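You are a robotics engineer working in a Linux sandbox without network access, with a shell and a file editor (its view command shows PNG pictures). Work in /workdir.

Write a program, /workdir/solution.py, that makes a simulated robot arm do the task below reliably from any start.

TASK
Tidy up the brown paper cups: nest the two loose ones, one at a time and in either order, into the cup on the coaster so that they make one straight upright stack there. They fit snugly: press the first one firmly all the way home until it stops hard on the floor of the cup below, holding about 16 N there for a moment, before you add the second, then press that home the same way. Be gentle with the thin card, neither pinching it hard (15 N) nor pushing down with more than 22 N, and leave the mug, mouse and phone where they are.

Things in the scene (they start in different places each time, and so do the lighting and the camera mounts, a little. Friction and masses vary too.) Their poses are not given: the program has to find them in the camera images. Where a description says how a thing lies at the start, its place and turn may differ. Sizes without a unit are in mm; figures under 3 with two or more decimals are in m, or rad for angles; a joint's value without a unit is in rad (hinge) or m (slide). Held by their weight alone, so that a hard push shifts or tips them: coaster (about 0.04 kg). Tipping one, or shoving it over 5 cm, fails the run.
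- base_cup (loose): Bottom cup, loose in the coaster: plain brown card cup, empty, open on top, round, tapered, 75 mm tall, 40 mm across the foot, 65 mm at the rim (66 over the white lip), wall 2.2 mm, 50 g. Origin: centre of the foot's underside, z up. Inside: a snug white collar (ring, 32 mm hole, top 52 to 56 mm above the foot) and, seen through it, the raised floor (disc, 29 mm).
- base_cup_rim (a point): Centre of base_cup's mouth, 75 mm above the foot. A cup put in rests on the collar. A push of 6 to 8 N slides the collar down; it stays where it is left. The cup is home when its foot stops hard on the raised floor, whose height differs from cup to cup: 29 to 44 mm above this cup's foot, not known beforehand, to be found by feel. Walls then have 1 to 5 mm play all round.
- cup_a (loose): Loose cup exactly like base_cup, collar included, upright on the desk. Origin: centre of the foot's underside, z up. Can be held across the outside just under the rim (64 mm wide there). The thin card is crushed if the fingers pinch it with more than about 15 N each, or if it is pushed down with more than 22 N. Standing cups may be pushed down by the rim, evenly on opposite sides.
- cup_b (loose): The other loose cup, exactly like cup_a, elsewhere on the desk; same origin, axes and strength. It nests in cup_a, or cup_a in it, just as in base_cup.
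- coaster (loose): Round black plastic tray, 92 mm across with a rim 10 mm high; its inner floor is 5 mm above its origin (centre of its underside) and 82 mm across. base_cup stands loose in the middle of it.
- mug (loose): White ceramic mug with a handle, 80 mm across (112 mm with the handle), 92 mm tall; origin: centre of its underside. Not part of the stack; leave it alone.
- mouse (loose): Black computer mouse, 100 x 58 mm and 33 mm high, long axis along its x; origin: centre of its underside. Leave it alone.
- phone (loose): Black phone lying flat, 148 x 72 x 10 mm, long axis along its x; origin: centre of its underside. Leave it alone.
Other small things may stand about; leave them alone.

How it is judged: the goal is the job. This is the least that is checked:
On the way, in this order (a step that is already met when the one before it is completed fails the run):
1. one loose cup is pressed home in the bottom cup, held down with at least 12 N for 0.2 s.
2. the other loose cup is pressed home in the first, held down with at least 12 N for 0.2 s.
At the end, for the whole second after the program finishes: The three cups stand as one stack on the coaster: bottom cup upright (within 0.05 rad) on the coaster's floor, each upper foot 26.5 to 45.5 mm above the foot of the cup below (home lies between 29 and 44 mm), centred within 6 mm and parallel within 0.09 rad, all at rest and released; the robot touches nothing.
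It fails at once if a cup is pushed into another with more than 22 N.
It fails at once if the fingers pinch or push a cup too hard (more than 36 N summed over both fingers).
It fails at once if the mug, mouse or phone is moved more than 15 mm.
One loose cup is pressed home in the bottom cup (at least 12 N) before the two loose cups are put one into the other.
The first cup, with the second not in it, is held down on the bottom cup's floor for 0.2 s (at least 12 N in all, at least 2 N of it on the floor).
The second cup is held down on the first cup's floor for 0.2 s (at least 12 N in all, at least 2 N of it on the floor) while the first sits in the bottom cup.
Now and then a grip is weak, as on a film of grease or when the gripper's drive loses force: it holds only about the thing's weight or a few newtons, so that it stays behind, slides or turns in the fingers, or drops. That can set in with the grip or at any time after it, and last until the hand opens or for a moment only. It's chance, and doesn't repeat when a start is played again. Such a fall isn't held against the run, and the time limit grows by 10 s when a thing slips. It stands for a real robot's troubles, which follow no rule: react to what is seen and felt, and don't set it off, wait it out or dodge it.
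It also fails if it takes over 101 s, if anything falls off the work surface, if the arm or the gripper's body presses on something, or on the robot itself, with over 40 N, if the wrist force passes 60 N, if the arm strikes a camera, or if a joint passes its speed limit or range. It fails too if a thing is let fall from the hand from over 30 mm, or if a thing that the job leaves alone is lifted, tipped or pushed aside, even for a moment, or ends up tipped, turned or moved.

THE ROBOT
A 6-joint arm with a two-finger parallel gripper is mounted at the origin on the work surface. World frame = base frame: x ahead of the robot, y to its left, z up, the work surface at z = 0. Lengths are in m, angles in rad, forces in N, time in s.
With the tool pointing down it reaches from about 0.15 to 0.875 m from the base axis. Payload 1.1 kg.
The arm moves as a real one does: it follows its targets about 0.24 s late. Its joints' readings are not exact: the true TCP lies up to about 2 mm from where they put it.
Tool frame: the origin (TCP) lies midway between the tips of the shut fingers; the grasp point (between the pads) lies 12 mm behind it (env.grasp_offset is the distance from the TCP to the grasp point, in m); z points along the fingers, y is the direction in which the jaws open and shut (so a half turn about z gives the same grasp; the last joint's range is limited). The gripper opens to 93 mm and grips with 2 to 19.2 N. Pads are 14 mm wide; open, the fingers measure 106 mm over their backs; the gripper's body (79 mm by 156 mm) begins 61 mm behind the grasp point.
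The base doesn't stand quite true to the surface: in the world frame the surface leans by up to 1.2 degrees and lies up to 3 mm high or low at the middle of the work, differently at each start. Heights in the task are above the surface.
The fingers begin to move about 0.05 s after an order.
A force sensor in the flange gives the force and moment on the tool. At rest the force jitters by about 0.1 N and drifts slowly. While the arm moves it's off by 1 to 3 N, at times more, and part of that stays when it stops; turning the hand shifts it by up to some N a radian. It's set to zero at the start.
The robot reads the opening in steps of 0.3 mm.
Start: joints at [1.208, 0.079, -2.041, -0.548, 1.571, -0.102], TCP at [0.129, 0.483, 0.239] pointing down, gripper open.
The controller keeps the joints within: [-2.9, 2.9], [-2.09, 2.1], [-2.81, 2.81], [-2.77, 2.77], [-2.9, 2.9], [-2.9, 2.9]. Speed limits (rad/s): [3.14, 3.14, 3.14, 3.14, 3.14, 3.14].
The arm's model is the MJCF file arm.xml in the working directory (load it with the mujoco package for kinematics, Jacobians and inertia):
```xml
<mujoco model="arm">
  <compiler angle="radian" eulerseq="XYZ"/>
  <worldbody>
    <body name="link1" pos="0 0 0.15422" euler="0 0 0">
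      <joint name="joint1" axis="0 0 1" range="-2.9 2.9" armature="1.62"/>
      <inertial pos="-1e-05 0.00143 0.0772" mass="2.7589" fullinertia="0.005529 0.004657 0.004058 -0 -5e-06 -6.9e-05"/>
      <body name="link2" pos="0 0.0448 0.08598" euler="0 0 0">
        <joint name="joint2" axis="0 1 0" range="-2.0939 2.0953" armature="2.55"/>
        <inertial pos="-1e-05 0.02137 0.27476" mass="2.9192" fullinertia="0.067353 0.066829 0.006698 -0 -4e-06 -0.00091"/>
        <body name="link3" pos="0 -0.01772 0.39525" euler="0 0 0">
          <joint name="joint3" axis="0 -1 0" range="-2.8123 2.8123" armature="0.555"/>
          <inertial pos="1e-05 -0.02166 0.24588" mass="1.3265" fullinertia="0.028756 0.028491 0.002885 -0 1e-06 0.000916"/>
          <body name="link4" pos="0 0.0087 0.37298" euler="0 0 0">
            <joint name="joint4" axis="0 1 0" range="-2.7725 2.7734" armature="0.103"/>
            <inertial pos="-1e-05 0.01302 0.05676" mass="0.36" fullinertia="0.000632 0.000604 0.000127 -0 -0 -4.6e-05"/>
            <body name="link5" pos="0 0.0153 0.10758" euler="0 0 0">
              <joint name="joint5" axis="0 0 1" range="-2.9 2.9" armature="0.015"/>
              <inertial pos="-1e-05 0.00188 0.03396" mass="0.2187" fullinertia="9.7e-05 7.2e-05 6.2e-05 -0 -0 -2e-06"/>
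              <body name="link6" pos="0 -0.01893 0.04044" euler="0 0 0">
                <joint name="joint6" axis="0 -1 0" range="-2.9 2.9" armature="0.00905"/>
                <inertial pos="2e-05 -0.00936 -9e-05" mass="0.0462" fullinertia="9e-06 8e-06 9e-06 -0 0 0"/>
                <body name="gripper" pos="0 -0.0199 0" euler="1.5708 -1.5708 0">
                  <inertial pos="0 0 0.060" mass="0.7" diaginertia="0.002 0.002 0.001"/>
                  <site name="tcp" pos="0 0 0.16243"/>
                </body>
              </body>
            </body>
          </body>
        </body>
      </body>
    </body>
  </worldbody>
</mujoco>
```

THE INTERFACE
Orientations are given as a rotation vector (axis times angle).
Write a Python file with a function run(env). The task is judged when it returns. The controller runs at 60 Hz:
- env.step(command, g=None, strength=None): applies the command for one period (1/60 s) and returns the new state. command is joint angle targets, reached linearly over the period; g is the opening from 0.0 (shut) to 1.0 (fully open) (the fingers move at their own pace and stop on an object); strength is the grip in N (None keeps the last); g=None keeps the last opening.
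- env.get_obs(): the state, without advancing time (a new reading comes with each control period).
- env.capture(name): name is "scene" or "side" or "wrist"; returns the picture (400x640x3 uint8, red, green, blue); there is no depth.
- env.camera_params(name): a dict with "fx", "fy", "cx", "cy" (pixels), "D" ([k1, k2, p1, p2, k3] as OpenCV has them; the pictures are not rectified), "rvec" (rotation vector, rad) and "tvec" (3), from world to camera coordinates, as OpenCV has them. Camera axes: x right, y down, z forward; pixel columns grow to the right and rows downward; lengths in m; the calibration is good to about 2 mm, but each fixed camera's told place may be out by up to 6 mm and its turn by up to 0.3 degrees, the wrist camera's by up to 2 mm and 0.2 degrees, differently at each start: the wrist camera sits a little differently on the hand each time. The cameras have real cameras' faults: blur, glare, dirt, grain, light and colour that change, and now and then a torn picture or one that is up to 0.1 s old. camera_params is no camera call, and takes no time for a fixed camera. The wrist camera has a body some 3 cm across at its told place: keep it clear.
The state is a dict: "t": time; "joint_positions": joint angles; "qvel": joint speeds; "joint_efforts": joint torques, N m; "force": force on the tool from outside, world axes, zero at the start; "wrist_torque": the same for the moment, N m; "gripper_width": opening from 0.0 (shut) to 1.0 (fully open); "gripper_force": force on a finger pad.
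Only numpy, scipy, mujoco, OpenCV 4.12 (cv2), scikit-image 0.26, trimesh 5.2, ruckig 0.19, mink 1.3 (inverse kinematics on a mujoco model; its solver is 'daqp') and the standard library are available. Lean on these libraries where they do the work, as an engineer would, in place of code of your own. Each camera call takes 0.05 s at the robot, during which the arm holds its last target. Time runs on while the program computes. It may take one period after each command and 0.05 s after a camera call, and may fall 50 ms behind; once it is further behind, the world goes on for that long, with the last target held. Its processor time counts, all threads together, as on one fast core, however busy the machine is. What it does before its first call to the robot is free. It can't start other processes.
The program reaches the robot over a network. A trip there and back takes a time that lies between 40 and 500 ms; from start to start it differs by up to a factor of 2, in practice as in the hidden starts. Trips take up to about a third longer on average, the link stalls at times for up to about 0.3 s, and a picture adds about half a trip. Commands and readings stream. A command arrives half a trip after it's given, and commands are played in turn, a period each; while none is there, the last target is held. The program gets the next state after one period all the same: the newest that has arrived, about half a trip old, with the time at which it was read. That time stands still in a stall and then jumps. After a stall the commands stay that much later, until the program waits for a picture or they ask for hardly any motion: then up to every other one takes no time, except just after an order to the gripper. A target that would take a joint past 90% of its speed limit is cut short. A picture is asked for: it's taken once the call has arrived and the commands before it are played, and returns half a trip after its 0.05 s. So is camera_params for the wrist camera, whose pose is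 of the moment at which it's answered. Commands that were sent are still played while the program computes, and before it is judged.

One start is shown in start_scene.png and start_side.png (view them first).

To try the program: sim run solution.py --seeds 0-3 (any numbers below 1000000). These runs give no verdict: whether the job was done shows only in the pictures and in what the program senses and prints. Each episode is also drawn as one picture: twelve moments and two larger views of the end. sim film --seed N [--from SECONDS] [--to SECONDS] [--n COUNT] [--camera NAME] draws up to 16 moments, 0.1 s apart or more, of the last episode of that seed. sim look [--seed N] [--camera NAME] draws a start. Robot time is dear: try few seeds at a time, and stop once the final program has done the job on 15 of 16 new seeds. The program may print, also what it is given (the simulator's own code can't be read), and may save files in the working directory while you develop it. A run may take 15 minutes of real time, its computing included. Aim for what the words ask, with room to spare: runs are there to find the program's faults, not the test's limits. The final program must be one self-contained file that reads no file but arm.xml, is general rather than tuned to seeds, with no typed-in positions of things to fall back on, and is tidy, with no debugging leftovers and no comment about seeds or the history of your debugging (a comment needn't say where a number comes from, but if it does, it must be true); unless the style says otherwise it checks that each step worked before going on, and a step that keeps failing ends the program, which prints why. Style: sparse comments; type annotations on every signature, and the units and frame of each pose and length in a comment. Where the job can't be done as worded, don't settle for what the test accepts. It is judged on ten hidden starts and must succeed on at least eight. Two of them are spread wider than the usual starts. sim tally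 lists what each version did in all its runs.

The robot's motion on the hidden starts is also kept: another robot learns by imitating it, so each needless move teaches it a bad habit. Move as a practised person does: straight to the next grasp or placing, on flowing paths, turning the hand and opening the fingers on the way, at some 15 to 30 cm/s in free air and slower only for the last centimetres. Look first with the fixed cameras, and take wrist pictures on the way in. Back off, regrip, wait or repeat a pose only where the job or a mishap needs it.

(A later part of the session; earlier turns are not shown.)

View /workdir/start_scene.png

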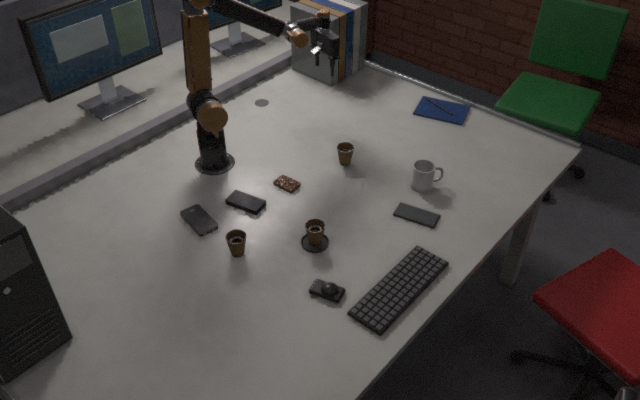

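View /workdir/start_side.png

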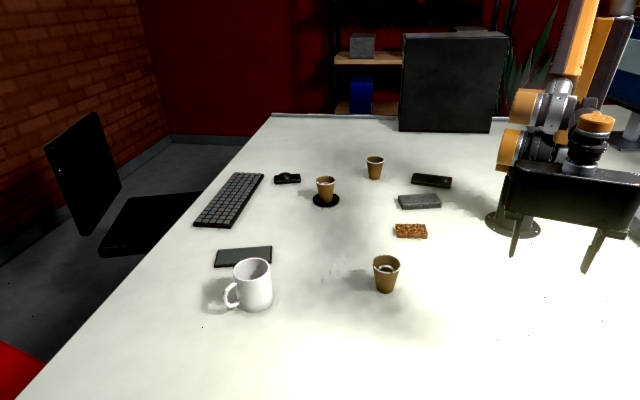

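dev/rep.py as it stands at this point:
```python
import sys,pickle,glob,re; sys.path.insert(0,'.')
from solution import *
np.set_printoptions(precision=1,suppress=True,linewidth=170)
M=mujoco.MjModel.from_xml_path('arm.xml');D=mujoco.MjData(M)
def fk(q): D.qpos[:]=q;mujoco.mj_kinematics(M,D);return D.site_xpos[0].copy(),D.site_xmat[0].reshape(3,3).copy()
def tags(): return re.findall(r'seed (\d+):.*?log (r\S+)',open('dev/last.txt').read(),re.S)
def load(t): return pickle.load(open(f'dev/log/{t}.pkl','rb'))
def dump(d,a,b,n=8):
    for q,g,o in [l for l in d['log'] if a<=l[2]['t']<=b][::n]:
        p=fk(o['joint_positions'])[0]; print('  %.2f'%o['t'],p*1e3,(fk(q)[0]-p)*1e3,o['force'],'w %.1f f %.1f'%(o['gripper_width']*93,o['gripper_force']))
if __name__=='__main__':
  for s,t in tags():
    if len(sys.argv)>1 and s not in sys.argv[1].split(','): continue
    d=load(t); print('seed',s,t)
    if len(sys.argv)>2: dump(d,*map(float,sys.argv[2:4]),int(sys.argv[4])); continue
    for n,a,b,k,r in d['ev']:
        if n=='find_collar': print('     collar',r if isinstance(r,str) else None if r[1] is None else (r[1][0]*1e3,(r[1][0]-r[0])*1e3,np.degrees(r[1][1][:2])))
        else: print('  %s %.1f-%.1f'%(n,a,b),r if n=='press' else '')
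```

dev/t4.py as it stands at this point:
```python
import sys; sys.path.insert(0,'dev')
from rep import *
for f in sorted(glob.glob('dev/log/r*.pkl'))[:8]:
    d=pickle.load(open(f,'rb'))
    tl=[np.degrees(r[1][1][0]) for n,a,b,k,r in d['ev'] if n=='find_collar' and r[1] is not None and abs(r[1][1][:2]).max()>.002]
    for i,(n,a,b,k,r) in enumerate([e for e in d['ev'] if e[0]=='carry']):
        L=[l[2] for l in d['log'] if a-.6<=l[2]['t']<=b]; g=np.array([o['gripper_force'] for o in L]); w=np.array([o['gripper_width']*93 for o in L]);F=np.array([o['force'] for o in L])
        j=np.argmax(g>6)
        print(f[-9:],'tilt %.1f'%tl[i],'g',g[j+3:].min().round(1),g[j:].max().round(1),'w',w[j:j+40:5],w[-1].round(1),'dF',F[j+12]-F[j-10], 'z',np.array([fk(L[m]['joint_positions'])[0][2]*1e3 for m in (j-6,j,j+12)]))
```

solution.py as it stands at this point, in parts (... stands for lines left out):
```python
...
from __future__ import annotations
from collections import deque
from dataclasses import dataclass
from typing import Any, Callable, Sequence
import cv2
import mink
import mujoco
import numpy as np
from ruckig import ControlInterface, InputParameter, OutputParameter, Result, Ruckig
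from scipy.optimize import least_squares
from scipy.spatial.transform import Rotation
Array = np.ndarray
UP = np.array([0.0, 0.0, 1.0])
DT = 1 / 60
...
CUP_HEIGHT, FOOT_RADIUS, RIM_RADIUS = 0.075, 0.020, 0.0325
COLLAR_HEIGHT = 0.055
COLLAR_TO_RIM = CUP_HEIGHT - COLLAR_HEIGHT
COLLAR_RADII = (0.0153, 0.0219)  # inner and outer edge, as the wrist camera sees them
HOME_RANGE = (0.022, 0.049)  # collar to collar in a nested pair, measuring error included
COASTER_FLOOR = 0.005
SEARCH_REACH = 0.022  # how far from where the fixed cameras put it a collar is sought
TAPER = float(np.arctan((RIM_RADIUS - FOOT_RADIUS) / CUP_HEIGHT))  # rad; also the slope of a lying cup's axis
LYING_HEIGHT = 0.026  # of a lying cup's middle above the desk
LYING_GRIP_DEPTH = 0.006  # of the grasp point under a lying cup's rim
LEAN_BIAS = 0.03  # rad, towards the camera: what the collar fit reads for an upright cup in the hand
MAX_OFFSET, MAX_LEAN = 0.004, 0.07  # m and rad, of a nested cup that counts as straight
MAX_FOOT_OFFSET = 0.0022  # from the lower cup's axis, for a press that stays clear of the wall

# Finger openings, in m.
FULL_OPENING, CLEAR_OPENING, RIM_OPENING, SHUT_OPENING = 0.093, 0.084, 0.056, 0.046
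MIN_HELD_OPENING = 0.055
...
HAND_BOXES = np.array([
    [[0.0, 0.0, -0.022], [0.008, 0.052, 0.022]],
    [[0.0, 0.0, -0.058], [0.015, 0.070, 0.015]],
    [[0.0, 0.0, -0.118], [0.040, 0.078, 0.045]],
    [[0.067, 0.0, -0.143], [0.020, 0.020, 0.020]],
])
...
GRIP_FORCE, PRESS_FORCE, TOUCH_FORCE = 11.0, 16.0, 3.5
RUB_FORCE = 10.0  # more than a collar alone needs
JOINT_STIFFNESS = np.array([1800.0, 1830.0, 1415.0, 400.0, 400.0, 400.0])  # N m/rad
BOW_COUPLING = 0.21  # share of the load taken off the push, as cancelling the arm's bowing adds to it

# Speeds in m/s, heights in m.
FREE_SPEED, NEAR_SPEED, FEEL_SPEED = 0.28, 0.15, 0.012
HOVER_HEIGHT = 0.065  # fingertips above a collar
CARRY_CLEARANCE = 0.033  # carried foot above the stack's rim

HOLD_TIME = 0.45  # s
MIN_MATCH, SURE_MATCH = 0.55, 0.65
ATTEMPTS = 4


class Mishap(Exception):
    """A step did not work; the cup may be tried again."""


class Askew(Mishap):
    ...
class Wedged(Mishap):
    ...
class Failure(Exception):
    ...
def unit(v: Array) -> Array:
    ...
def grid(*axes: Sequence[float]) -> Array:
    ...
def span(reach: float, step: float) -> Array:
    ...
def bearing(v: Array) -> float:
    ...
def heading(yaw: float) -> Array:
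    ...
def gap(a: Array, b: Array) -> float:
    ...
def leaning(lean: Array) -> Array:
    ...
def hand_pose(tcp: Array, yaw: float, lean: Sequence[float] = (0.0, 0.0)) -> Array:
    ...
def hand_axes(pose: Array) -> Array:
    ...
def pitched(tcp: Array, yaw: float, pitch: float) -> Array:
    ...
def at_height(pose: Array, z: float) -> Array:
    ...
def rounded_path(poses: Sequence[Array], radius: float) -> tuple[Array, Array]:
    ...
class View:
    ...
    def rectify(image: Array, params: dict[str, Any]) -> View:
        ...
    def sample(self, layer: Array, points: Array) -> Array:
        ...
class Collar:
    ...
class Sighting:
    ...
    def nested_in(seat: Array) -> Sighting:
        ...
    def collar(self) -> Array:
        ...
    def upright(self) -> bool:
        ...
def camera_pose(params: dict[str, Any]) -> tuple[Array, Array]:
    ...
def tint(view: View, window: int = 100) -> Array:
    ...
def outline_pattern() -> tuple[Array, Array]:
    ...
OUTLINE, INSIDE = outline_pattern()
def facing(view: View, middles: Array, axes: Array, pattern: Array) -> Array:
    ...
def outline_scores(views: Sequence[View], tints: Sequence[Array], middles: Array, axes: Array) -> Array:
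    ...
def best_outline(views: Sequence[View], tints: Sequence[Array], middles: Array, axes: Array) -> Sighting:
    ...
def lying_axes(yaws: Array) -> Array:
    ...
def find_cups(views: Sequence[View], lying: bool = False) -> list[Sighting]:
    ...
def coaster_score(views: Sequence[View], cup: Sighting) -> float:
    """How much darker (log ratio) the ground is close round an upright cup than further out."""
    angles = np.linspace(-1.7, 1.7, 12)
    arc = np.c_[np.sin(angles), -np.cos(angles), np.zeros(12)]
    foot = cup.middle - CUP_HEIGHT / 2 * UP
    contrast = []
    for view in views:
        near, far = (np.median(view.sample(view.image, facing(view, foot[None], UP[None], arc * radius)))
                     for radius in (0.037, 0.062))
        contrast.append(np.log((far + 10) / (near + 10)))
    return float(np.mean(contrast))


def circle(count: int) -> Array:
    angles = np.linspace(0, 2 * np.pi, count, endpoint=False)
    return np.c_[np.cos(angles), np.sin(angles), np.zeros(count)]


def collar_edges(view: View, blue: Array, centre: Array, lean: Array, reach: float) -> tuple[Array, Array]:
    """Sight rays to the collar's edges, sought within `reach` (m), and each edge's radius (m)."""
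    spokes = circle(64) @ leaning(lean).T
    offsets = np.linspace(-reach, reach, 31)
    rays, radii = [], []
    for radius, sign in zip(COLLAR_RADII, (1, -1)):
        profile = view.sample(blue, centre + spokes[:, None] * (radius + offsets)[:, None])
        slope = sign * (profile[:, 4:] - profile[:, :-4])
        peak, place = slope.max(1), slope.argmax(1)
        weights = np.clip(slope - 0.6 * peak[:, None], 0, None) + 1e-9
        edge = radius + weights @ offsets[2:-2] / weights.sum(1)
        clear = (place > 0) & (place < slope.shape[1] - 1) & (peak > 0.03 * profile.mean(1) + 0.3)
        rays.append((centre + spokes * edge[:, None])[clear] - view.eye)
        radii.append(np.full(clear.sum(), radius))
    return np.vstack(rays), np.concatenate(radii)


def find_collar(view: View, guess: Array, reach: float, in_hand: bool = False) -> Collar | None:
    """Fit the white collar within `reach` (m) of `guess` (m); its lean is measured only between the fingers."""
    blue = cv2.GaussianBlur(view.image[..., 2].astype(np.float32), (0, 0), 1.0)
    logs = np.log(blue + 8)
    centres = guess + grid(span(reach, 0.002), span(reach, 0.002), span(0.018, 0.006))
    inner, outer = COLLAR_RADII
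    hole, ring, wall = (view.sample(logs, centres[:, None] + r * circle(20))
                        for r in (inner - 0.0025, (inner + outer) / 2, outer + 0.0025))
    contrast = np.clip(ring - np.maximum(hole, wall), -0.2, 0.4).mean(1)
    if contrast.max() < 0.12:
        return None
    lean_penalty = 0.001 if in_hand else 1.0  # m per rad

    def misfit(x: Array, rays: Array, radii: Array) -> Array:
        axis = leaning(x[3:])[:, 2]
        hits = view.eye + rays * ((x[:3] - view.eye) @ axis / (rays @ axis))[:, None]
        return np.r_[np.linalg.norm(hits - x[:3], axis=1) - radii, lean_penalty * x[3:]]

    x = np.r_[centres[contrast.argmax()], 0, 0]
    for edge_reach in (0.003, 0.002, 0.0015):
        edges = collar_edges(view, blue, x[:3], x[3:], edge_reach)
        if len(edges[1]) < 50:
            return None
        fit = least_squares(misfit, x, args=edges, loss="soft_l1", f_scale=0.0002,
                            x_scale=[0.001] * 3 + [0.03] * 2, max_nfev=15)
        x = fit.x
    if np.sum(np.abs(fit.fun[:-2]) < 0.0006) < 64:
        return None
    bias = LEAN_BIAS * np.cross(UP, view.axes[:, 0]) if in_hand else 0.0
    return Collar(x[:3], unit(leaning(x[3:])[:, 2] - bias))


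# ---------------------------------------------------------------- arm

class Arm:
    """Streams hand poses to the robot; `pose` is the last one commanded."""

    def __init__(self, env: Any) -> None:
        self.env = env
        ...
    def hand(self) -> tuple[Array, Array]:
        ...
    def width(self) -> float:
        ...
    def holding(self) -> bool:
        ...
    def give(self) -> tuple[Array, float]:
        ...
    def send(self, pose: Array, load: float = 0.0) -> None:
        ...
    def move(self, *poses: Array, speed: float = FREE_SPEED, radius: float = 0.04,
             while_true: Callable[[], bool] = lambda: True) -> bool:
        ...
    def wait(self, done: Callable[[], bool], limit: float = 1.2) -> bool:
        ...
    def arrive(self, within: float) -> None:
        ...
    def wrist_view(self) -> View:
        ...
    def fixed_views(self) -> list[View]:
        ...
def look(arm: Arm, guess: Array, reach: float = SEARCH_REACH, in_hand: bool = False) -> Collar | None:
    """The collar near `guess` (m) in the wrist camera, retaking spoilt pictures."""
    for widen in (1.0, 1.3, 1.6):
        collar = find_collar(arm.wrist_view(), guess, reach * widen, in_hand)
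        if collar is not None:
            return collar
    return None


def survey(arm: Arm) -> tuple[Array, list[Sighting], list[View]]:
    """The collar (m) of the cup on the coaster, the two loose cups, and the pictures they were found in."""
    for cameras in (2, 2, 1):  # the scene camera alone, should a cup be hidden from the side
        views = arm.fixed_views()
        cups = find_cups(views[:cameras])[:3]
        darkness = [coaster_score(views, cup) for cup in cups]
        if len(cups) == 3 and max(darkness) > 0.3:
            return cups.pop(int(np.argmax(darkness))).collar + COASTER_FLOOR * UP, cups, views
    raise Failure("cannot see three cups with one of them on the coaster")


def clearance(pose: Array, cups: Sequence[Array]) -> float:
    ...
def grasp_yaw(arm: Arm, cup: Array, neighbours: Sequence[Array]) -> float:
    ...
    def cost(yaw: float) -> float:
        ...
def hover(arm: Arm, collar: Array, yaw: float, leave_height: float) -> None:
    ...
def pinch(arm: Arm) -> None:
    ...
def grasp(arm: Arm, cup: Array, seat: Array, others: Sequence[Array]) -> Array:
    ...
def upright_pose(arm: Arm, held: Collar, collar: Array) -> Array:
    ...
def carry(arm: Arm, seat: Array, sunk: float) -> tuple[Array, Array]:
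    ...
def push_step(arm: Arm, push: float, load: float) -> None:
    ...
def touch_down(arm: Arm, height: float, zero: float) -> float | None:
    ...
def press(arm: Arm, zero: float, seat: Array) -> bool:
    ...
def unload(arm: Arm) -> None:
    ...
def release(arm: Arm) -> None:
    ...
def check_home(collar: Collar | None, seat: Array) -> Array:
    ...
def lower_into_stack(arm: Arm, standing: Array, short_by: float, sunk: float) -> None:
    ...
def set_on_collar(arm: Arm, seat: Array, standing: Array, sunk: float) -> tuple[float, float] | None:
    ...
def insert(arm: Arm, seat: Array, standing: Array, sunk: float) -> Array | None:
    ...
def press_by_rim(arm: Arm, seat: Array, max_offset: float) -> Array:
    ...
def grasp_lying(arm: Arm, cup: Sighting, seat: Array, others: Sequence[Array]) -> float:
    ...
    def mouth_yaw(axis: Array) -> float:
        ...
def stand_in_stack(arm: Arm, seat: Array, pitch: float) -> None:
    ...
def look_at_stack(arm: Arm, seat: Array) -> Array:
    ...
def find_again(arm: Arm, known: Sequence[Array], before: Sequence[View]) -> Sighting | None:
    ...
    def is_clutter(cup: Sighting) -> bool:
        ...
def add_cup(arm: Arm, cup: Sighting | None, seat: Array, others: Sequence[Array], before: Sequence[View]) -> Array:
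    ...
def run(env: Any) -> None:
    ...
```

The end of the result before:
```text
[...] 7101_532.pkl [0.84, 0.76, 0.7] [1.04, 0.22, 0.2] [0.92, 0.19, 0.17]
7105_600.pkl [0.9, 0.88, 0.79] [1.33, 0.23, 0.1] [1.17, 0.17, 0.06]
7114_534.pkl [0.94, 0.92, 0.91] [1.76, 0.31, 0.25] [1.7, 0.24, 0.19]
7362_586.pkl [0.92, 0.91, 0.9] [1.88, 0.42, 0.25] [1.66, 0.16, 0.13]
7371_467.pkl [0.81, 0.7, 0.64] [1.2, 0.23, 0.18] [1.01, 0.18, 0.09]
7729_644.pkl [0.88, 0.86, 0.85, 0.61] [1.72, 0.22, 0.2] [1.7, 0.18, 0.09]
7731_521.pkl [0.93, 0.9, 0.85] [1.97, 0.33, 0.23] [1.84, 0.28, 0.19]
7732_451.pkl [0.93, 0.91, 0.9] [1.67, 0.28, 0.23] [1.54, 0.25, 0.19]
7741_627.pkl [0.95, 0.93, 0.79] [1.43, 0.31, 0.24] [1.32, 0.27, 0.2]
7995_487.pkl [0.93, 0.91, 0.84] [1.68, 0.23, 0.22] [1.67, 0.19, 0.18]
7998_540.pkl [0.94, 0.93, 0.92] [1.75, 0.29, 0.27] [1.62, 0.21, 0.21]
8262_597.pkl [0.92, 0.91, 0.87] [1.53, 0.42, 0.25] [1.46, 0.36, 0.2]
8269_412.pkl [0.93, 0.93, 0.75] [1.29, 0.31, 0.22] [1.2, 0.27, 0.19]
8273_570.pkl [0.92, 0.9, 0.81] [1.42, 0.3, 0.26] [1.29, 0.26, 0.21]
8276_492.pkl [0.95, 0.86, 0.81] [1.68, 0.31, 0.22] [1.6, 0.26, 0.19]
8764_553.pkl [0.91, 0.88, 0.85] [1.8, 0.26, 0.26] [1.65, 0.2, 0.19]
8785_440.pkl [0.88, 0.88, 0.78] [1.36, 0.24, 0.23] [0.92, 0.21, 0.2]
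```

```bash
cd /workdir; cp solution.py dev/v4.py; python - <<'E'
s=open('solution.py').read()
def cut(a,b,new):
    global s
    i=s.index(a); j=s.index(b,i); s=s[:i]+new+s[j:]
def rep(a,b):
    global s
    assert s.count(a)==1,a; s=s.replace(a,b)
cut('''    contrast = []
    for view in views:
        near, far''','def circle(','''    contrast = []
    for view in views:
        near, far = (view.sample(view.image, facing(view, foot[None], UP[None], np.vstack([arc * r for r in radii])))
                     for radii in ((0.028, 0.032, 0.036, 0.040, 0.044), (0.060, 0.068)))
        contrast.append(np.log((np.median(far.max(-1)) + 10) / (np.percentile(near.max(-1), 15) + 10)))
    return float(np.mean(contrast))


''')
rep("max(darkness) > 0.3:","max(darkness) > np.median(darkness) + 0.15:")
cut("    lean_penalty = 0.001 if","    bias = LEAN","""
    def misfit(x: Array, rays: Array, radii: Array, stiffness: float) -> Array:
        axis = leaning(x[3:])[:, 2]
        hits = view.eye + rays * ((x[:3] - view.eye) @ axis / (rays @ axis))[:, None]
        return np.r_[np.linalg.norm(hits - x[:3], axis=1) - radii, stiffness * x[3:]]

    # A circle also fits a mirrored pose, so the lean is freed only gradually (stiffness in m per rad).
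    x = np.r_[centres[contrast.argmax()], 0, 0]
    for edge_reach, stiffness in ((0.003, 1.0), (0.002, 0.01), (0.0015, 0.001)):
        edges = collar_edges(view, blue, x[:3], x[3:], edge_reach)
        if len(edges[1]) < 50:
            return None
        fit = least_squares(misfit, x, args=(*edges, stiffness if in_hand else 1.0), loss="soft_l1",
                            f_scale=0.0002, x_scale=[0.001] * 3 + [0.03] * 2, max_nfev=20)
        x = fit.x
    if np.sum(np.abs(fit.fun[:-2]) < 0.0006) < 64 or np.linalg.norm(x[3:]) > 0.35:
        return None
""")
open('solution.py','w').write(s)
E
awk 'length>120' solution.py
cat > dev/t7.py <<'E'
import sys; sys.path.insert(0,'dev')
from rep import *
import importlib, time
S=importlib.import_module(sys.argv[1]); part=int(sys.argv[2])
rng=np.random.default_rng(0); N=0; bad=0; none=0; sp=[]; T=0
for f in sorted(glob.glob('dev/log/r*.pkl'))[part::2]:
    d=pickle.load(open(f,'rb'))
    p0,R0=fk(d['log'][0][2]['joint_positions']) if d['log'] else (None,None)
    A,e=camera_pose(d['lens'])
    for n,a,b,k,r in d['ev']:
        if n!='find_collar' or isinstance(r,str) or r[1] is None: continue
        hand=abs(r[1][1][:2]).max()>.0007; P=d['pics'][r[2]]
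        v=View.rectify(P[1],d['lens']); p,R=fk(P[2]['joint_positions']); v.axes,v.eye=R@R0.T@A,p+R@R0.T@(e-p0)
        res=[]; t=time.process_time()
        for i in range(6 if hand else 2):
            c=S.find_collar(v,r[1][0]+rng.uniform(-1,1,3)*(.005 if hand else .014),.012 if hand else .022,hand); N+=1
            if c is None: none+=1; print('none',f,round(a,1),hand)
            else: res.append(np.r_[c.centre*1e3,np.degrees(c.axis[:2])])
        T+=time.process_time()-t
        if not res: continue
        res=np.array(res); dev=abs(res-np.median(res,0)).max(0); sp.append(dev)
        if dev[:2].max()>.5 or dev[3:].max()>1 or abs(res[:,3:]).max()>4: print(f,round(a,1),hand,dev,np.median(res,0)[3:],np.degrees(r[1][1][:2]))
print(N,none,np.percentile(sp,[50,95,100],axis=0).round(2).tolist(),T/N)
E
export OMP_NUM_THREADS=1 OPENBLAS_NUM_THREADS=1; for m in v4 solution; do for k in 0 1; do python dev/t7.py $m $k > dev/o_$m$k & done; done; wait; tail -n 40 dev/o_v4? dev/o_solution?
```

```text
==> dev/o_v40 <==
dev/log/r1799215361_596.pkl 7.0 True [ 1.5  0.1  0.5 42.4  2.4] [0.1 0.1] [1.8 0.3]
dev/log/r1799216649_540.pkl 7.8 True [ 1.5  0.2  0.5 40.9  4.9] [0.9 0.8] [0.8 0.8]
dev/log/r1799216649_540.pkl 45.4 True [ 1.3  0.2  0.6 39.2  5.4] [1.3 0.8] [1.3 0.8]
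dev/log/r1799216874_600.pkl 28.0 True [ 1.5  0.1  0.3 41.8  2.5] [ 0.4 -0.3] [ 0.4 -0.3]
none dev/log/r1799217264_417.pkl 41.7 False
dev/log/r1799217998_540.pkl 7.2 True [ 1.5  0.1  0.5 41.6  3.1] [0.4 0.1] [0.4 0.1]
dev/log/r1799218391_540.pkl 7.2 True [ 1.5  0.1  0.5 41.5  3.1] [0.4 0.1] [0.4 0. ]
dev/log/r1799218391_540.pkl 9.7 True [0. 0. 0. 0. 0.] [-4.9 -0.9] [-4.9 -0.9]
dev/log/r1799218391_540.pkl 16.9 True [0. 0. 0. 0. 0.] [-4.1 -1. ] [-4.1 -1. ]
dev/log/r1799218391_540.pkl 21.2 True [1.7 0.2 0.8 6.5 1.7] [-4.9 -0.8] [-4.9 -0.9]
dev/log/r1799218391_540.pkl 35.5 True [ 1.4  0.1  0.8 41.   3.5] [0.9 0.2] [0.9 0.2]
dev/log/r1799218556_540.pkl 9.5 True [0.  0.  0.  0.2 0.2] [-6.  0.] [-6.  -0.1]
dev/log/r1799218556_540.pkl 17.6 True [2.6 0.1 1.3 8.7 0.1] [-7.9 -0.2] [-6.1 -0. ]
dev/log/r1799218556_540.pkl 17.9 True [2.4 0.2 1.1 8.2 1. ] [-7.9 -0.3] [-7.9 -0.2]
dev/log/r1799218556_540.pkl 19.0 True [1.8 0.3 0.6 6.6 1.7] [-6.9 -0.1] [-7.8 -0.1]
dev/log/r1799218556_540.pkl 19.3 True [0.  0.  0.  0.  0.1] [-7.8 -0.1] [-7.8 -0.1]
830 1 [[0.0, 0.0, 0.0, 0.0, 0.0], [0.11, 0.03, 0.23, 0.28, 0.18], [2.64, 0.28, 1.33, 42.44, 5.36]] 0.026150202039759006

==> dev/o_v41 <==
dev/log/r1799215381_479.pkl 7.3 True [1.1 0.1 0.3 5.5 0.9] [-2.8  0.3] [-0.7 -0.1]
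dev/log/r1799215381_479.pkl 14.5 False [0.7 0.  1.1 0.  0. ] [0. 0.] [0. 0.]
dev/log/r1799215533_427.pkl 6.8 True [ 1.5  0.2  0.6 43.1  5.9] [-0.6 -0.1] [1.  0.2]
dev/log/r1799215533_427.pkl 21.0 True [0.9 0.1 0.2 4.1 0.5] [ 0.6 -1. ] [-1.8 -1. ]
dev/log/r1799216383_427.pkl 6.8 True [ 1.5  0.2  0.6 43.   5.8] [-0.6  0. ] [1.  0.3]
dev/log/r1799216909_525.pkl 7.1 True [ 1.5  0.1  0.4 41.   1.5] [ 0.9 -0.1] [ 0.9 -0.1]
dev/log/r1799217101_532.pkl 6.8 True [ 1.6  0.1  0.3 42.4  1.9] [ 0.3 -0.3] [ 0.3 -0.3]
dev/log/r1799217101_532.pkl 19.7 True [ 1.4  0.2  0.4 39.2  4.2] [1.6 0.4] [1.6 0.3]
dev/log/r1799217506_417.pkl 7.5 True [0. 0. 0. 0. 0.] [-2.7 -7.1] [-2.7 -7.1]
dev/log/r1799217729_644.pkl 7.1 True [ 1.5  0.1  0.5 43.9  2. ] [-0.4  0.3] [-0.4  0.3]
dev/log/r1799217995_487.pkl 30.8 True [ 1.2  0.2  0.6 36.2  6.5] [1.9 0.1] [1.8 0.1]
dev/log/r1799218210_540.pkl 7.2 True [ 1.5  0.1  0.5 41.5  3. ] [ 0.4 -0. ] [ 0.4 -0. ]
dev/log/r1799218210_540.pkl 9.3 True [ 1.3  0.1  0.6 37.8  2.9] [-2.8 -0.2] [-2.8 -0.2]
dev/log/r1799218210_540.pkl 26.8 True [0. 0. 0. 0. 0.] [ 0.8 -4. ] [ 0.8 -4. ]
dev/log/r1799218764_553.pkl 7.9 True [ 1.4  0.1  0.6 41.9  4.1] [ 0.4 -0.5] [ 0.4 -0.6]
724 0 [[0.0, 0.0, 0.0, 0.0, 0.0], [1.01, 0.07, 0.34, 5.18, 0.84], [1.6, 0.21, 1.08, 43.94, 6.54]] 0.026467976929558042

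==> dev/o_solution0 <==
none dev/log/r1799217264_417.pkl 41.7 False
dev/log/r1799218391_540.pkl 9.7 True [0. 0. 0. 0. 0.] [-4.9 -0.9] [-4.9 -0.9]
dev/log/r1799218391_540.pkl 16.9 True [0. 0. 0. 0. 0.] [-4.1 -1. ] [-4.1 -1. ]
dev/log/r1799218391_540.pkl 21.2 True [1.6 0.1 0.5 6.6 0.7] [-4.9 -0.9] [-4.9 -0.9]
dev/log/r1799218556_540.pkl 9.5 True [0.  0.  0.  0.2 0.2] [-5.8  0.1] [-6.  -0.1]
dev/log/r1799218556_540.pkl 17.6 True [2.3 0.2 1.  8.2 0.9] [-7.8 -0.2] [-6.1 -0. ]
dev/log/r1799218556_540.pkl 17.9 True [1.4 0.1 0.4 5.4 0.7] [-7.2 -0.3] [-7.9 -0.2]
dev/log/r1799218556_540.pkl 19.0 True [1.2 0.2 0.4 4.4 1.2] [-6.6 -0.2] [-7.8 -0.1]
dev/log/r1799218556_540.pkl 19.3 True [0.1 0.  0.1 0.7 0.1] [-7.8 -0.1] [-7.8 -0.1]
830 1 [[0.0, 0.0, 0.0, 0.0, 0.0], [0.04, 0.01, 0.12, 0.07, 0.11], [2.32, 0.22, 0.99, 8.23, 1.18]] 0.02705586843614461

==> dev/o_solution1 <==
dev/log/r1799215381_479.pkl 7.3 True [0.6 0.  0.6 1.2 0.7] [-2.5  0.5] [-0.7 -0.1]
dev/log/r1799215381_479.pkl 14.5 False [0.7 0.  1.1 0.  0. ] [0. 0.] [0. 0.]
dev/log/r1799215533_427.pkl 21.0 True [1.3 0.1 0.4 5.6 0.2] [-3.5 -1.2] [-1.8 -1. ]
dev/log/r1799217506_417.pkl 7.5 True [0. 0. 0. 0. 0.] [-2.7 -7.1] [-2.7 -7.1]
dev/log/r1799217506_417.pkl 19.0 True [0.1 0.1 0.2 0.1 0.3] [1.3 3.7] [1.3 3.6]
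dev/log/r1799218210_540.pkl 26.8 True [0. 0. 0. 0. 0.] [ 0.8 -4. ] [ 0.8 -4. ]
724 0 [[0.0, 0.0, 0.0, 0.0, 0.0], [0.02, 0.01, 0.1, 0.08, 0.04], [1.27, 0.09, 1.08, 5.57, 0.65]] 0.02649079444751382
```

```bash
cd /workdir; cp solution.py dev/v5.py; python - <<'E'
s=open('solution.py').read()
def rep(a,b):
    global s
    assert s.count(a)==1,a; s=s.replace(a,b)
rep("    spokes = circle(64) @ leaning(lean).T\n","    spokes, axis = circle(64) @ leaning(lean).T, leaning(lean)[:, 2]\n")
rep('''        rays.append((centre + spokes * edge[:, None])[clear] - view.eye)
''','''        sight = centre + spokes * edge[:, None] - view.eye
        at_mouth = spokes * radius + sight * (COLLAR_TO_RIM / (sight @ axis))[:, None] - COLLAR_TO_RIM * axis
        clear &= np.linalg.norm(at_mouth, axis=1) < RIM_RADIUS - 0.006  # not behind or beside the lip
        rays.append(sight[clear])
''')
rep("((0.003, 1.0), (0.002, 0.01), (0.0015, 0.001))","((0.003, 1.0), (0.002, 0.005), (0.002, 0.001), (0.0015, 0.001))")
open('solution.py','w').write(s)
E
sed -i 's/        res=np.array(res); dev/        if hand: L.append(np.median(res,0)[3:]-np.degrees(r[1][1][:2]) if f>"dev/log/r17992166" else [np.nan]*2); C.append(np.median(res,0)[:3]-r[1][0]*1e3)\n        else: C2.append(np.median(res,0)[:3]-r[1][0]*1e3)\n        res=np.array(res); dev/; s/sp=\[\]; T=0/sp=[]; T=0; L=[]; C=[]; C2=[]/' dev/t7.py; echo 'print("shift",np.nanpercentile(L,[5,50,95],axis=0).round(2).tolist(),np.percentile(C,[5,50,95],axis=0).round(2).tolist(),np.percentile(C2,[5,50,95],axis=0).round(2).tolist())' >> dev/t7.py
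export OMP_NUM_THREADS=1 OPENBLAS_NUM_THREADS=1; for k in 0 1; do python dev/t7.py solution $k > dev/o_solution$k & done; wait; tail -n 40 dev/o_solution?
```

```text
==> dev/o_solution0 <==
none dev/log/r1799217264_417.pkl 41.7 False
dev/log/r1799218391_540.pkl 9.7 True [0. 0. 0. 0. 0.] [-4.9 -0.9] [-4.9 -0.9]
dev/log/r1799218391_540.pkl 16.9 True [0. 0. 0. 0. 0.] [-4.1 -1. ] [-4.1 -1. ]
dev/log/r1799218391_540.pkl 21.2 True [1.4 0.1 0.3 6.6 0.3] [-4.8 -1. ] [-4.9 -0.9]
dev/log/r1799218556_540.pkl 9.5 True [0. 0. 0. 0. 0.] [-5.5 -0.2] [-6.  -0.1]
dev/log/r1799218556_540.pkl 17.6 True [2.6 0.2 1.1 9.1 0.8] [ 0.5 -1. ] [-6.1 -0. ]
dev/log/r1799218556_540.pkl 17.9 True [0.3 0.1 0.4 0.2 1.1] [ 0.4 -0.9] [-7.9 -0.2]
dev/log/r1799218556_540.pkl 19.0 True [2.6 0.1 1.1 9.4 0.9] [ 1.  -0.3] [-7.8 -0.1]
dev/log/r1799218556_540.pkl 19.3 True [2.4 0.2 0.7 9.2 0.7] [ 0.7 -0.6] [-7.8 -0.1]
830 1 [[0.0, 0.0, 0.0, 0.0, 0.0], [0.02, 0.01, 0.07, 0.04, 0.1], [2.63, 0.19, 1.11, 9.43, 1.11]] 0.029383165154216878

==> dev/o_solution1 <==
dev/log/r1799217506_417.pkl 7.5 True [0.  0.  0.  0.  0.1] [-2.5 -7.4] [-2.7 -7.1]
dev/log/r1799218210_540.pkl 26.8 True [0. 0. 0. 0. 0.] [ 1.5 -4.2] [ 0.8 -4. ]
724 0 [[0.0, 0.0, 0.0, 0.0, 0.0], [0.02, 0.01, 0.09, 0.03, 0.09], [0.07, 0.03, 0.19, 0.07, 0.22]] 0.029229090379834222
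sed: -e expression #1, char 115: unknown option to 's'
Traceback (most recent call last):
  File "/workdir/dev/t7.py", line 24, in <module>
    print("shift",np.nanpercentile(L,[5,50,95],axis=0).round(2).tolist(),np.percentile(C,[5,50,95],axis=0).round(2).tolist(),np.percentile(C2,[5,50,95],axis=0).round(2).tolist())
                                   ^
NameError: name 'L' is not defined
Traceback (most recent call last):
  File "/workdir/dev/t7.py", line 24, in <module>
    print("shift",np.nanpercentile(L,[5,50,95],axis=0).round(2).tolist(),np.percentile(C,[5,50,95],axis=0).round(2).tolist(),np.percentile(C2,[5,50,95],axis=0).round(2).tolist())
                                   ^
NameError: name 'L' is not defined
```

```bash
cd /workdir; cat > dev/t8.py <<'E'
import sys; sys.path.insert(0,'dev')
from rep import *
import solution as S
ims=[]
for t,tt in(('r1799218556_540',19.0),('r1799218391_540',21.2)):
    d=load(t); p0,R0=fk(d['log'][0][2]['joint_positions']); A,e=camera_pose(d['lens'])
    r=[e_[4] for e_ in d['ev'] if e_[0]=='find_collar' and abs(e_[1]-tt)<.1 and e_[4][1] is not None and abs(e_[4][1][1][0])>.01][0]
    P=d['pics'][r[2]]; v=View.rectify(P[1],d['lens']); p,R=fk(P[2]['joint_positions']); v.axes,v.eye=R@R0.T@A,p+R@R0.T@(e-p0)
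    rng=np.random.default_rng(0); cs=[S.find_collar(v,r[1][0]+rng.uniform(-1,1,3)*.005,.012,True) for i in range(25)]; cs.sort(key=lambda c:c.axis[0])
    for c in(cs[0],cs[-1]):
        im=cv2.resize(cv2.convertScaleAbs(v.image,alpha=1.6),None,fx=3,fy=3,interpolation=cv2.INTER_CUBIC); print(np.degrees(c.axis[:2]))
        L=leaning(np.cross(UP,c.axis+[.03,0,0])[:2])
        for rr in COLLAR_RADII:
            q=(c.centre+rr*circle(64)@L.T-v.eye)@v.axes@v.matrix.T
            for u in q[:,:2]/q[:,2:]: cv2.circle(im,tuple(int(round(3*x+1)) for x in u),1,(255,0,0),-1)
        ims.append(im[500:1100,700:1200])
cv2.imwrite('dev/w.png',np.hstack(ims)[...,::-1])
E
python dev/t8.py
```

View /workdir/dev/w.png

```text
[-8.4 -0.2]
[ 1.2 -0. ]
[-4.9 -1. ]
[ 9.5 -5.1]
```

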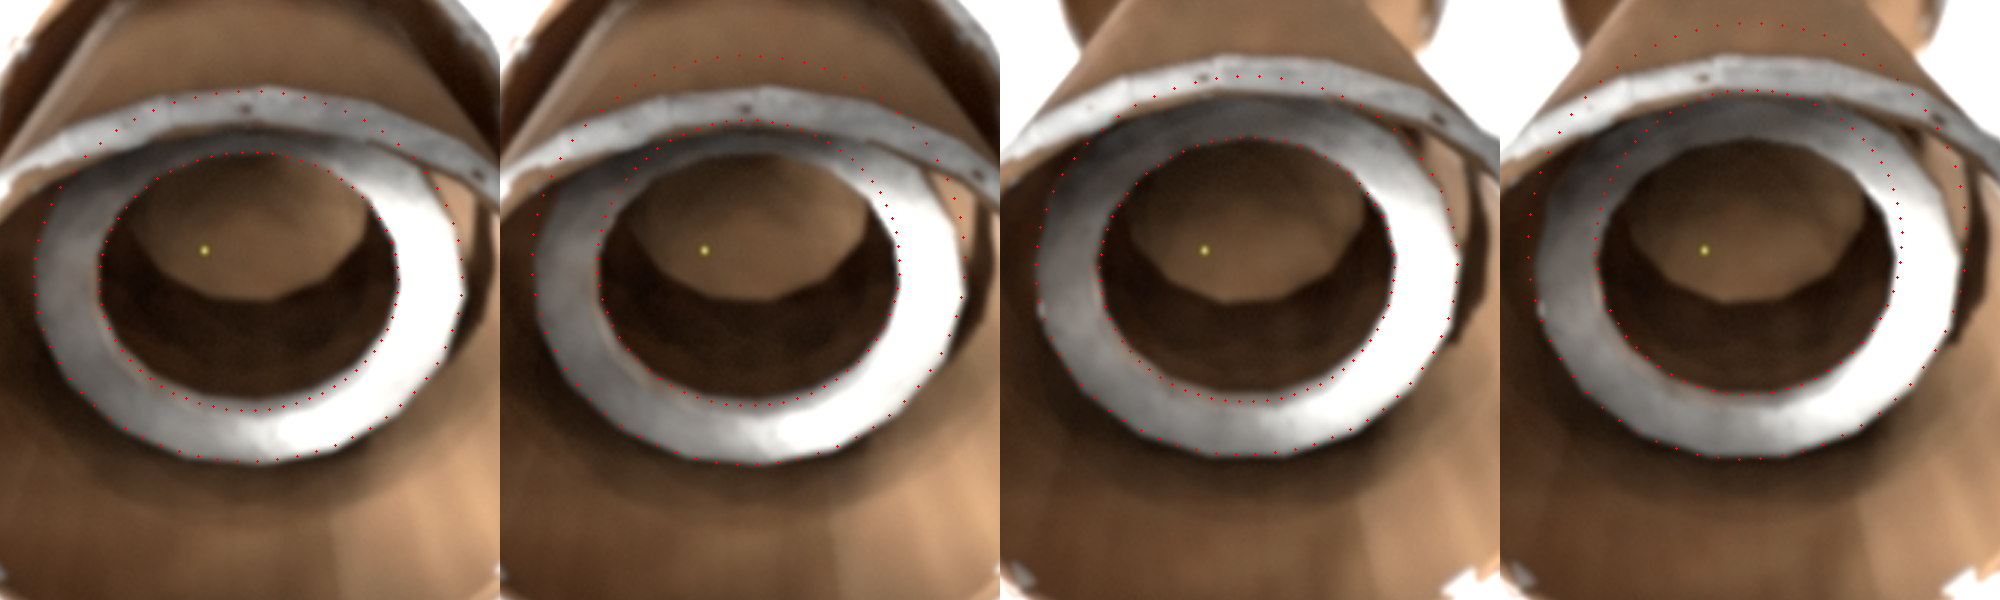

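```bash
cd /workdir; python - <<'E'
s=open('solution.py').read()
def cut(a,b,new):
    global s
    i=s.index(a); j=s.index(b,i); s=s[:i]+new+s[j:]
cut("def find_collar(","# ---------------------------------------------------------------- arm",'''def refine_collar(view: View, blue: Array, centre: Array, lean: Array, free_lean: bool) -> tuple[int, Array]:
    """How many edge points agree with the fitted collar, and its centre (m) and lean (rad) in one vector."""
    def misfit(x: Array, rays: Array, radii: Array, stiffness: float) -> Array:
        axis = leaning(x[3:])[:, 2]
        hits = view.eye + rays * ((x[:3] - view.eye) @ axis / (rays @ axis))[:, None]
        return np.r_[np.linalg.norm(hits - x[:3], axis=1) - radii, stiffness * (x[3:] - lean)]

    # A circle also fits a mirrored pose, so the lean is freed only gradually (stiffness in m per rad).
    x = np.r_[centre, lean]
    for edge_reach, stiffness in ((0.003, 1.0), (0.002, 0.005), (0.002, 0.001), (0.0015, 0.001)):
        edges = collar_edges(view, blue, x[:3], x[3:], edge_reach)
        if len(edges[1]) < 50:
            return 0, x
        fit = least_squares(misfit, x, args=(*edges, stiffness if free_lean else 1.0), loss="soft_l1",
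                            f_scale=0.0002, x_scale=[0.001] * 3 + [0.03] * 2, max_nfev=20)
        x = fit.x
    return int(np.sum(np.abs(fit.fun[:-2]) < 0.0006)) if np.linalg.norm(x[3:]) < 0.35 else 0, x


def find_collar(view: View, guess: Array, reach: float, in_hand: bool = False) -> Collar | None:
    """Fit the white collar within `reach` (m) of `guess` (m); its lean is measured only between the fingers."""
    blue = cv2.GaussianBlur(view.image[..., 2].astype(np.float32), (0, 0), 1.0)
    logs = np.log(blue + 8)
    centres = guess + grid(span(reach, 0.002), span(reach, 0.002), span(0.018, 0.006))
    inner, outer = COLLAR_RADII
    hole, ring, wall = (view.sample(logs, centres[:, None] + r * circle(20))
                        for r in (inner - 0.0025, (inner + outer) / 2, outer + 0.0025))
    contrast = np.clip(ring - np.maximum(hole, wall), -0.2, 0.4).mean(1)
    if contrast.max() < 0.12:
        return None
    to_camera = np.cross(UP, view.axes[:, 0])
    fits = []
    for tip in (0.0, -0.12, -0.24) if in_hand else (0.0,):  # rad; tipped away, the lip passes for the collar
        start = centres[contrast.argmax()] + COLLAR_TO_RIM * tip * to_camera
        fits.append(refine_collar(view, blue, start, tip * np.cross(UP, to_camera)[:2], in_hand))
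        if fits[-1][0] >= SURE_EDGES:
            break
    agreeing, x = max(fits, key=lambda fit: fit[0])
    if agreeing < MIN_EDGES:
        return None
    return Collar(x[:3], unit(leaning(x[3:])[:, 2] - in_hand * LEAN_BIAS * to_camera))


''')
s=s.replace("MIN_MATCH, SURE_MATCH = 0.55, 0.65\n","MIN_MATCH, SURE_MATCH = 0.55, 0.65  # of a cup's outline\nMIN_EDGES, SURE_EDGES = 64, 100  # of 128 points on a collar's edges\n")
open('solution.py','w').write(s)
t=open('dev/t7.py').read()
t=t.replace("sp=[]; T=0","""sp=[]; T=0; L=[]; C=[]; C2=[]; I=[]; I2=[]
_rc=S.refine_collar
def rc(*a):
    r=_rc(*a); (I if a[4] else I2).append(r[0]); return r
S.refine_collar=rc""").replace("        res=np.array(res); dev","""        if hand: L.append(np.median(res,0)[3:]-np.degrees(r[1][1][:2]) if f>"dev/log/r17992166" else [np.nan]*2); C.append(np.median(res,0)[:3]-r[1][0]*1e3)
        else: C2.append(np.median(res,0)[:3]-r[1][0]*1e3)
        res=np.array(res); dev""").replace("range(6 if hand else 2)","range((20 if abs(r[1][1][:2]).max()>.045 else 5) if hand else 2)")
t+="print('inl',np.percentile(I,[0,5,25,50,95]),np.percentile(I2,[0,1,5,25,50,95]))\n"
open('dev/t7.py','w').write(t)
E
awk 'length>120' solution.py
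export OMP_NUM_THREADS=1 OPENBLAS_NUM_THREADS=1; for k in 0 1; do python dev/t7.py solution $k > dev/o_solution$k & done; wait; tail -n 40 dev/o_solution?
```

```text
==> dev/o_solution0 <==
dev/log/r1799218391_540.pkl 9.7 True [0. 0. 0. 0. 0.] [-4.9 -0.9] [-4.9 -0.9]
dev/log/r1799218391_540.pkl 16.9 True [0. 0. 0. 0. 0.] [-4.1 -1. ] [-4.1 -1. ]
dev/log/r1799218391_540.pkl 21.2 True [0.  0.  0.  0.  0.1] [-4.8 -1. ] [-4.9 -0.9]
dev/log/r1799218556_540.pkl 9.5 True [0. 0. 0. 0. 0.] [-5.5 -0.2] [-6.  -0.1]
dev/log/r1799218556_540.pkl 17.6 True [0.1 0.  0.3 0.1 0.1] [-8.6 -0.3] [-6.1 -0. ]
dev/log/r1799218556_540.pkl 17.9 True [0.1 0.  0.1 0.1 0. ] [-8.6 -0.3] [-7.9 -0.2]
dev/log/r1799218556_540.pkl 19.0 True [0.  0.  0.1 0.  0.1] [-8.4 -0.3] [-7.8 -0.1]
dev/log/r1799218556_540.pkl 19.3 True [0.  0.  0.1 0.  0.1] [-8.5 -0.3] [-7.8 -0.1]
890 0 [[0.0, 0.0, 0.0, 0.0, 0.0], [0.02, 0.01, 0.07, 0.04, 0.08], [0.15, 0.02, 0.3, 0.14, 0.13]] 0.03525720609325845
shift [[-0.64, -0.5], [0.7, -0.1], [1.04, 0.63]] [[-0.01, -0.08, -0.15], [0.15, -0.01, -0.05], [0.24, 0.08, 0.22]] [[-0.03, -0.06, -0.22], [-0.01, 0.0, -0.08], [0.51, 0.02, 0.61]]
inl [  0.   79.   93.  106.5 124. ] [ 74.   77.   94.  103.  120.5 128. ]

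==> dev/o_solution1 <==
dev/log/r1799215381_479.pkl 7.3 True [0.7 0.  0.4 4.3 0.1] [-7.3 -0.7] [-0.7 -0.1]
dev/log/r1799217506_417.pkl 7.5 True [0.  0.  0.  0.  0.1] [-2.5 -7.4] [-2.7 -7.1]
dev/log/r1799218210_540.pkl 26.8 True [0. 0. 0. 0. 0.] [ 1.6 -4.2] [ 0.8 -4. ]
721 0 [[0.0, 0.0, 0.0, 0.0, 0.0], [0.02, 0.01, 0.09, 0.03, 0.09], [0.7, 0.06, 0.41, 4.28, 0.14]] 0.03253904656588074
shift [[-0.03, -0.73], [0.72, -0.06], [0.95, 0.22]] [[-0.02, -0.12, -0.16], [0.13, -0.01, -0.06], [0.21, 0.04, 0.07]] [[-0.03, -0.03, -0.21], [-0.01, 0.0, -0.09], [0.26, 0.03, 0.25]]
inl [  0.   86.4 106.  112.  125. ] [ 76.   89.   94.  100.8 122.  128. ]
```

```bash
cd /workdir; sed -i 's/^LEAN_BIAS = 0.03 /LEAN_BIAS = 0.042 /' solution.py; sed -i "s/(('r1799218556_540',19.0),('r1799218391_540',21.2))/(('r1799215381_479',7.3),('r1799215533_427',21.0))/; s/\[.03,0,0\]/[.042,0,0]/" dev/t8.py; sed -i 's/^ims=\[\]/ims=[]\n_rc=S.refine_collar\nSEEN=set()\ndef rc(*a):\n    r=_rc(*a); k=(r[0],round(np.degrees(r[1][4])))\n    if k not in SEEN: SEEN.add(k); print(k,end=" ")\n    return r\nS.refine_collar=rc/' dev/t8.py; python dev/t8.py
```

View /workdir/dev/w.png

```text
(83, -1) (84, -6) (84, -1) (82, -1) (81, -4) (85, -1) (81, -1) (83, 0) (85, -6) (84, -2) (84, 0) [-8.6 -0.7]
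[-3.   0.9]
(106, -2) [-4.1 -1.4]
[-4.1 -1.3]
```

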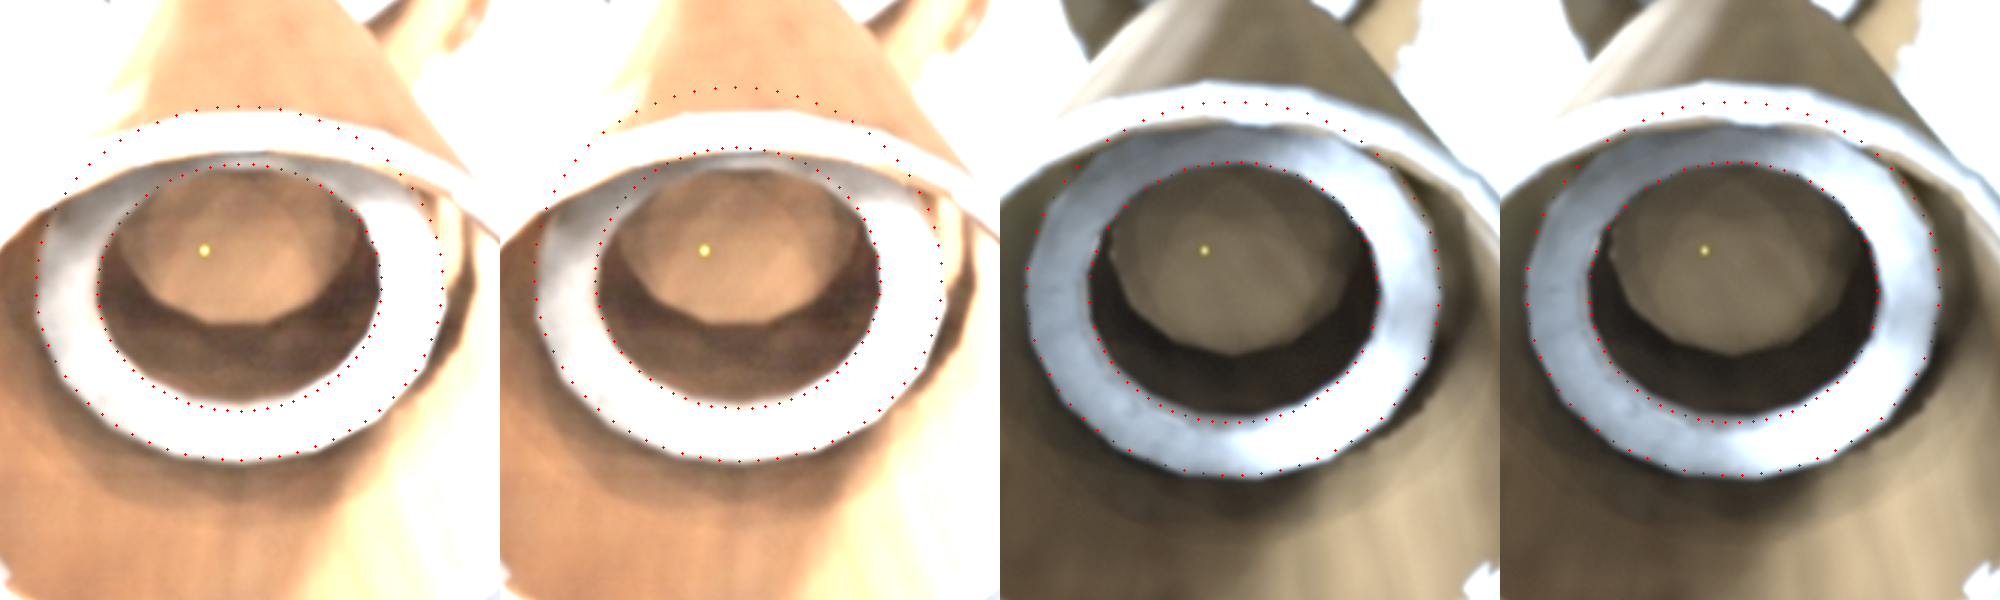

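```bash
cd /workdir; cp solution.py dev/v6.py; python - <<'E'
s=open('solution.py').read()
a='''        rays.append(sight[clear])
'''
assert a in s
s=s.replace(a,'''        sides = centre + spokes[:, None] * (edge[:, None] + sign * np.array([-0.0012, 0.0012]))[..., None]
        logs = np.log(view.sample(view.image, sides) + 10.0)
        card, ring = (logs[..., 0] - logs[..., 2]).T
        clear &= card > ring + 0.05  # brown on one side, white on the other
'''+a)
open('solution.py','w').write(s)
E
export OMP_NUM_THREADS=1 OPENBLAS_NUM_THREADS=1; for k in 0 1; do python dev/t7.py solution $k > dev/o_solution$k & done; wait; tail -n 40 dev/o_solution?
```

```text
==> dev/o_solution0 <==
none dev/log/r1799215469_417.pkl 19.4 False
none dev/log/r1799215469_417.pkl 19.4 False
none dev/log/r1799217264_417.pkl 17.1 False
none dev/log/r1799217264_417.pkl 17.1 False
none dev/log/r1799217264_417.pkl 26.3 True
none dev/log/r1799217264_417.pkl 41.7 True
none dev/log/r1799217264_417.pkl 41.7 True
none dev/log/r1799217264_417.pkl 41.7 True
none dev/log/r1799217264_417.pkl 41.7 True
none dev/log/r1799217264_417.pkl 41.7 True
none dev/log/r1799217741_627.pkl 6.6 False
none dev/log/r1799217741_627.pkl 6.6 False
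none dev/log/r1799217741_627.pkl 23.6 False
none dev/log/r1799217741_627.pkl 23.6 False
dev/log/r1799218391_540.pkl 9.7 True [0. 0. 0. 0. 0.] [-5.5 -0.8] [-4.9 -0.9]
dev/log/r1799218391_540.pkl 16.9 True [0. 0. 0. 0. 0.] [-4.8 -1. ] [-4.1 -1. ]
dev/log/r1799218391_540.pkl 21.2 True [0.  0.  0.  0.  0.1] [-5.5 -1. ] [-4.9 -0.9]
dev/log/r1799218556_540.pkl 7.2 True [0. 0. 0. 0. 0.] [-4.1 -1.7] [-3.5 -1.6]
dev/log/r1799218556_540.pkl 9.5 True [0. 0. 0. 0. 0.] [-6.1 -0.2] [-6.  -0.1]
dev/log/r1799218556_540.pkl 17.6 True [0.1 0.  0.2 0.2 0.1] [-9.3 -0.3] [-6.1 -0. ]
dev/log/r1799218556_540.pkl 17.9 True [0.1 0.  0.1 0.1 0. ] [-9.3 -0.3] [-7.9 -0.2]
dev/log/r1799218556_540.pkl 19.0 True [0.  0.  0.1 0.  0.1] [-9.1 -0.3] [-7.8 -0.1]
dev/log/r1799218556_540.pkl 19.3 True [0.  0.  0.1 0.  0.1] [-9.1 -0.2] [-7.8 -0.1]
890 14 [[0.0, 0.0, 0.0, 0.0, 0.0], [0.03, 0.01, 0.08, 0.04, 0.08], [0.08, 0.02, 0.18, 0.22, 0.21]] 0.03738838498539328
shift [[-1.31, -0.56], [0.09, -0.1], [0.58, 0.29]] [[-0.01, -0.05, -0.18], [0.15, -0.01, -0.02], [0.29, 0.12, 0.23]] [[-0.09, -0.13, -0.61], [-0.01, 0.0, -0.02], [0.54, 0.08, 0.67]]
inl [  0.   0.  91.  99. 124.] [ 52.   54.9  77.   96.  105.  128. ]

==> dev/o_solution1 <==
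dev/log/r1799215381_479.pkl 7.3 True [0.7 0.  0.4 4.3 0.1] [-8.  -0.6] [-0.7 -0.1]
dev/log/r1799215533_427.pkl 21.0 True [0. 0. 0. 0. 0.] [-4.1 -1.3] [-1.8 -1. ]
dev/log/r1799217506_417.pkl 7.5 True [0.  0.  0.1 0.  0.2] [-3.1 -6.7] [-2.7 -7.1]
none dev/log/r1799217506_417.pkl 26.8 False
none dev/log/r1799217506_417.pkl 26.8 False
dev/log/r1799218210_540.pkl 26.8 True [0. 0. 0. 0. 0.] [ 0.9 -4.2] [ 0.8 -4. ]
721 2 [[0.0, 0.0, 0.0, 0.0, 0.0], [0.02, 0.01, 0.09, 0.03, 0.09], [0.7, 0.06, 0.41, 4.27, 0.17]] 0.036717519532593675
shift [[-0.67, -0.36], [0.04, -0.12], [0.37, 0.1]] [[-0.02, -0.11, -0.16], [0.12, -0.0, -0.05], [0.22, 0.04, 0.12]] [[-0.03, -0.04, -0.19], [-0.01, 0.0, -0.09], [0.28, 0.03, 0.49]]
inl [  0.   0.  93. 109. 125.] [ 51.   67.1  84.5  98.  119.5 128. ]
```

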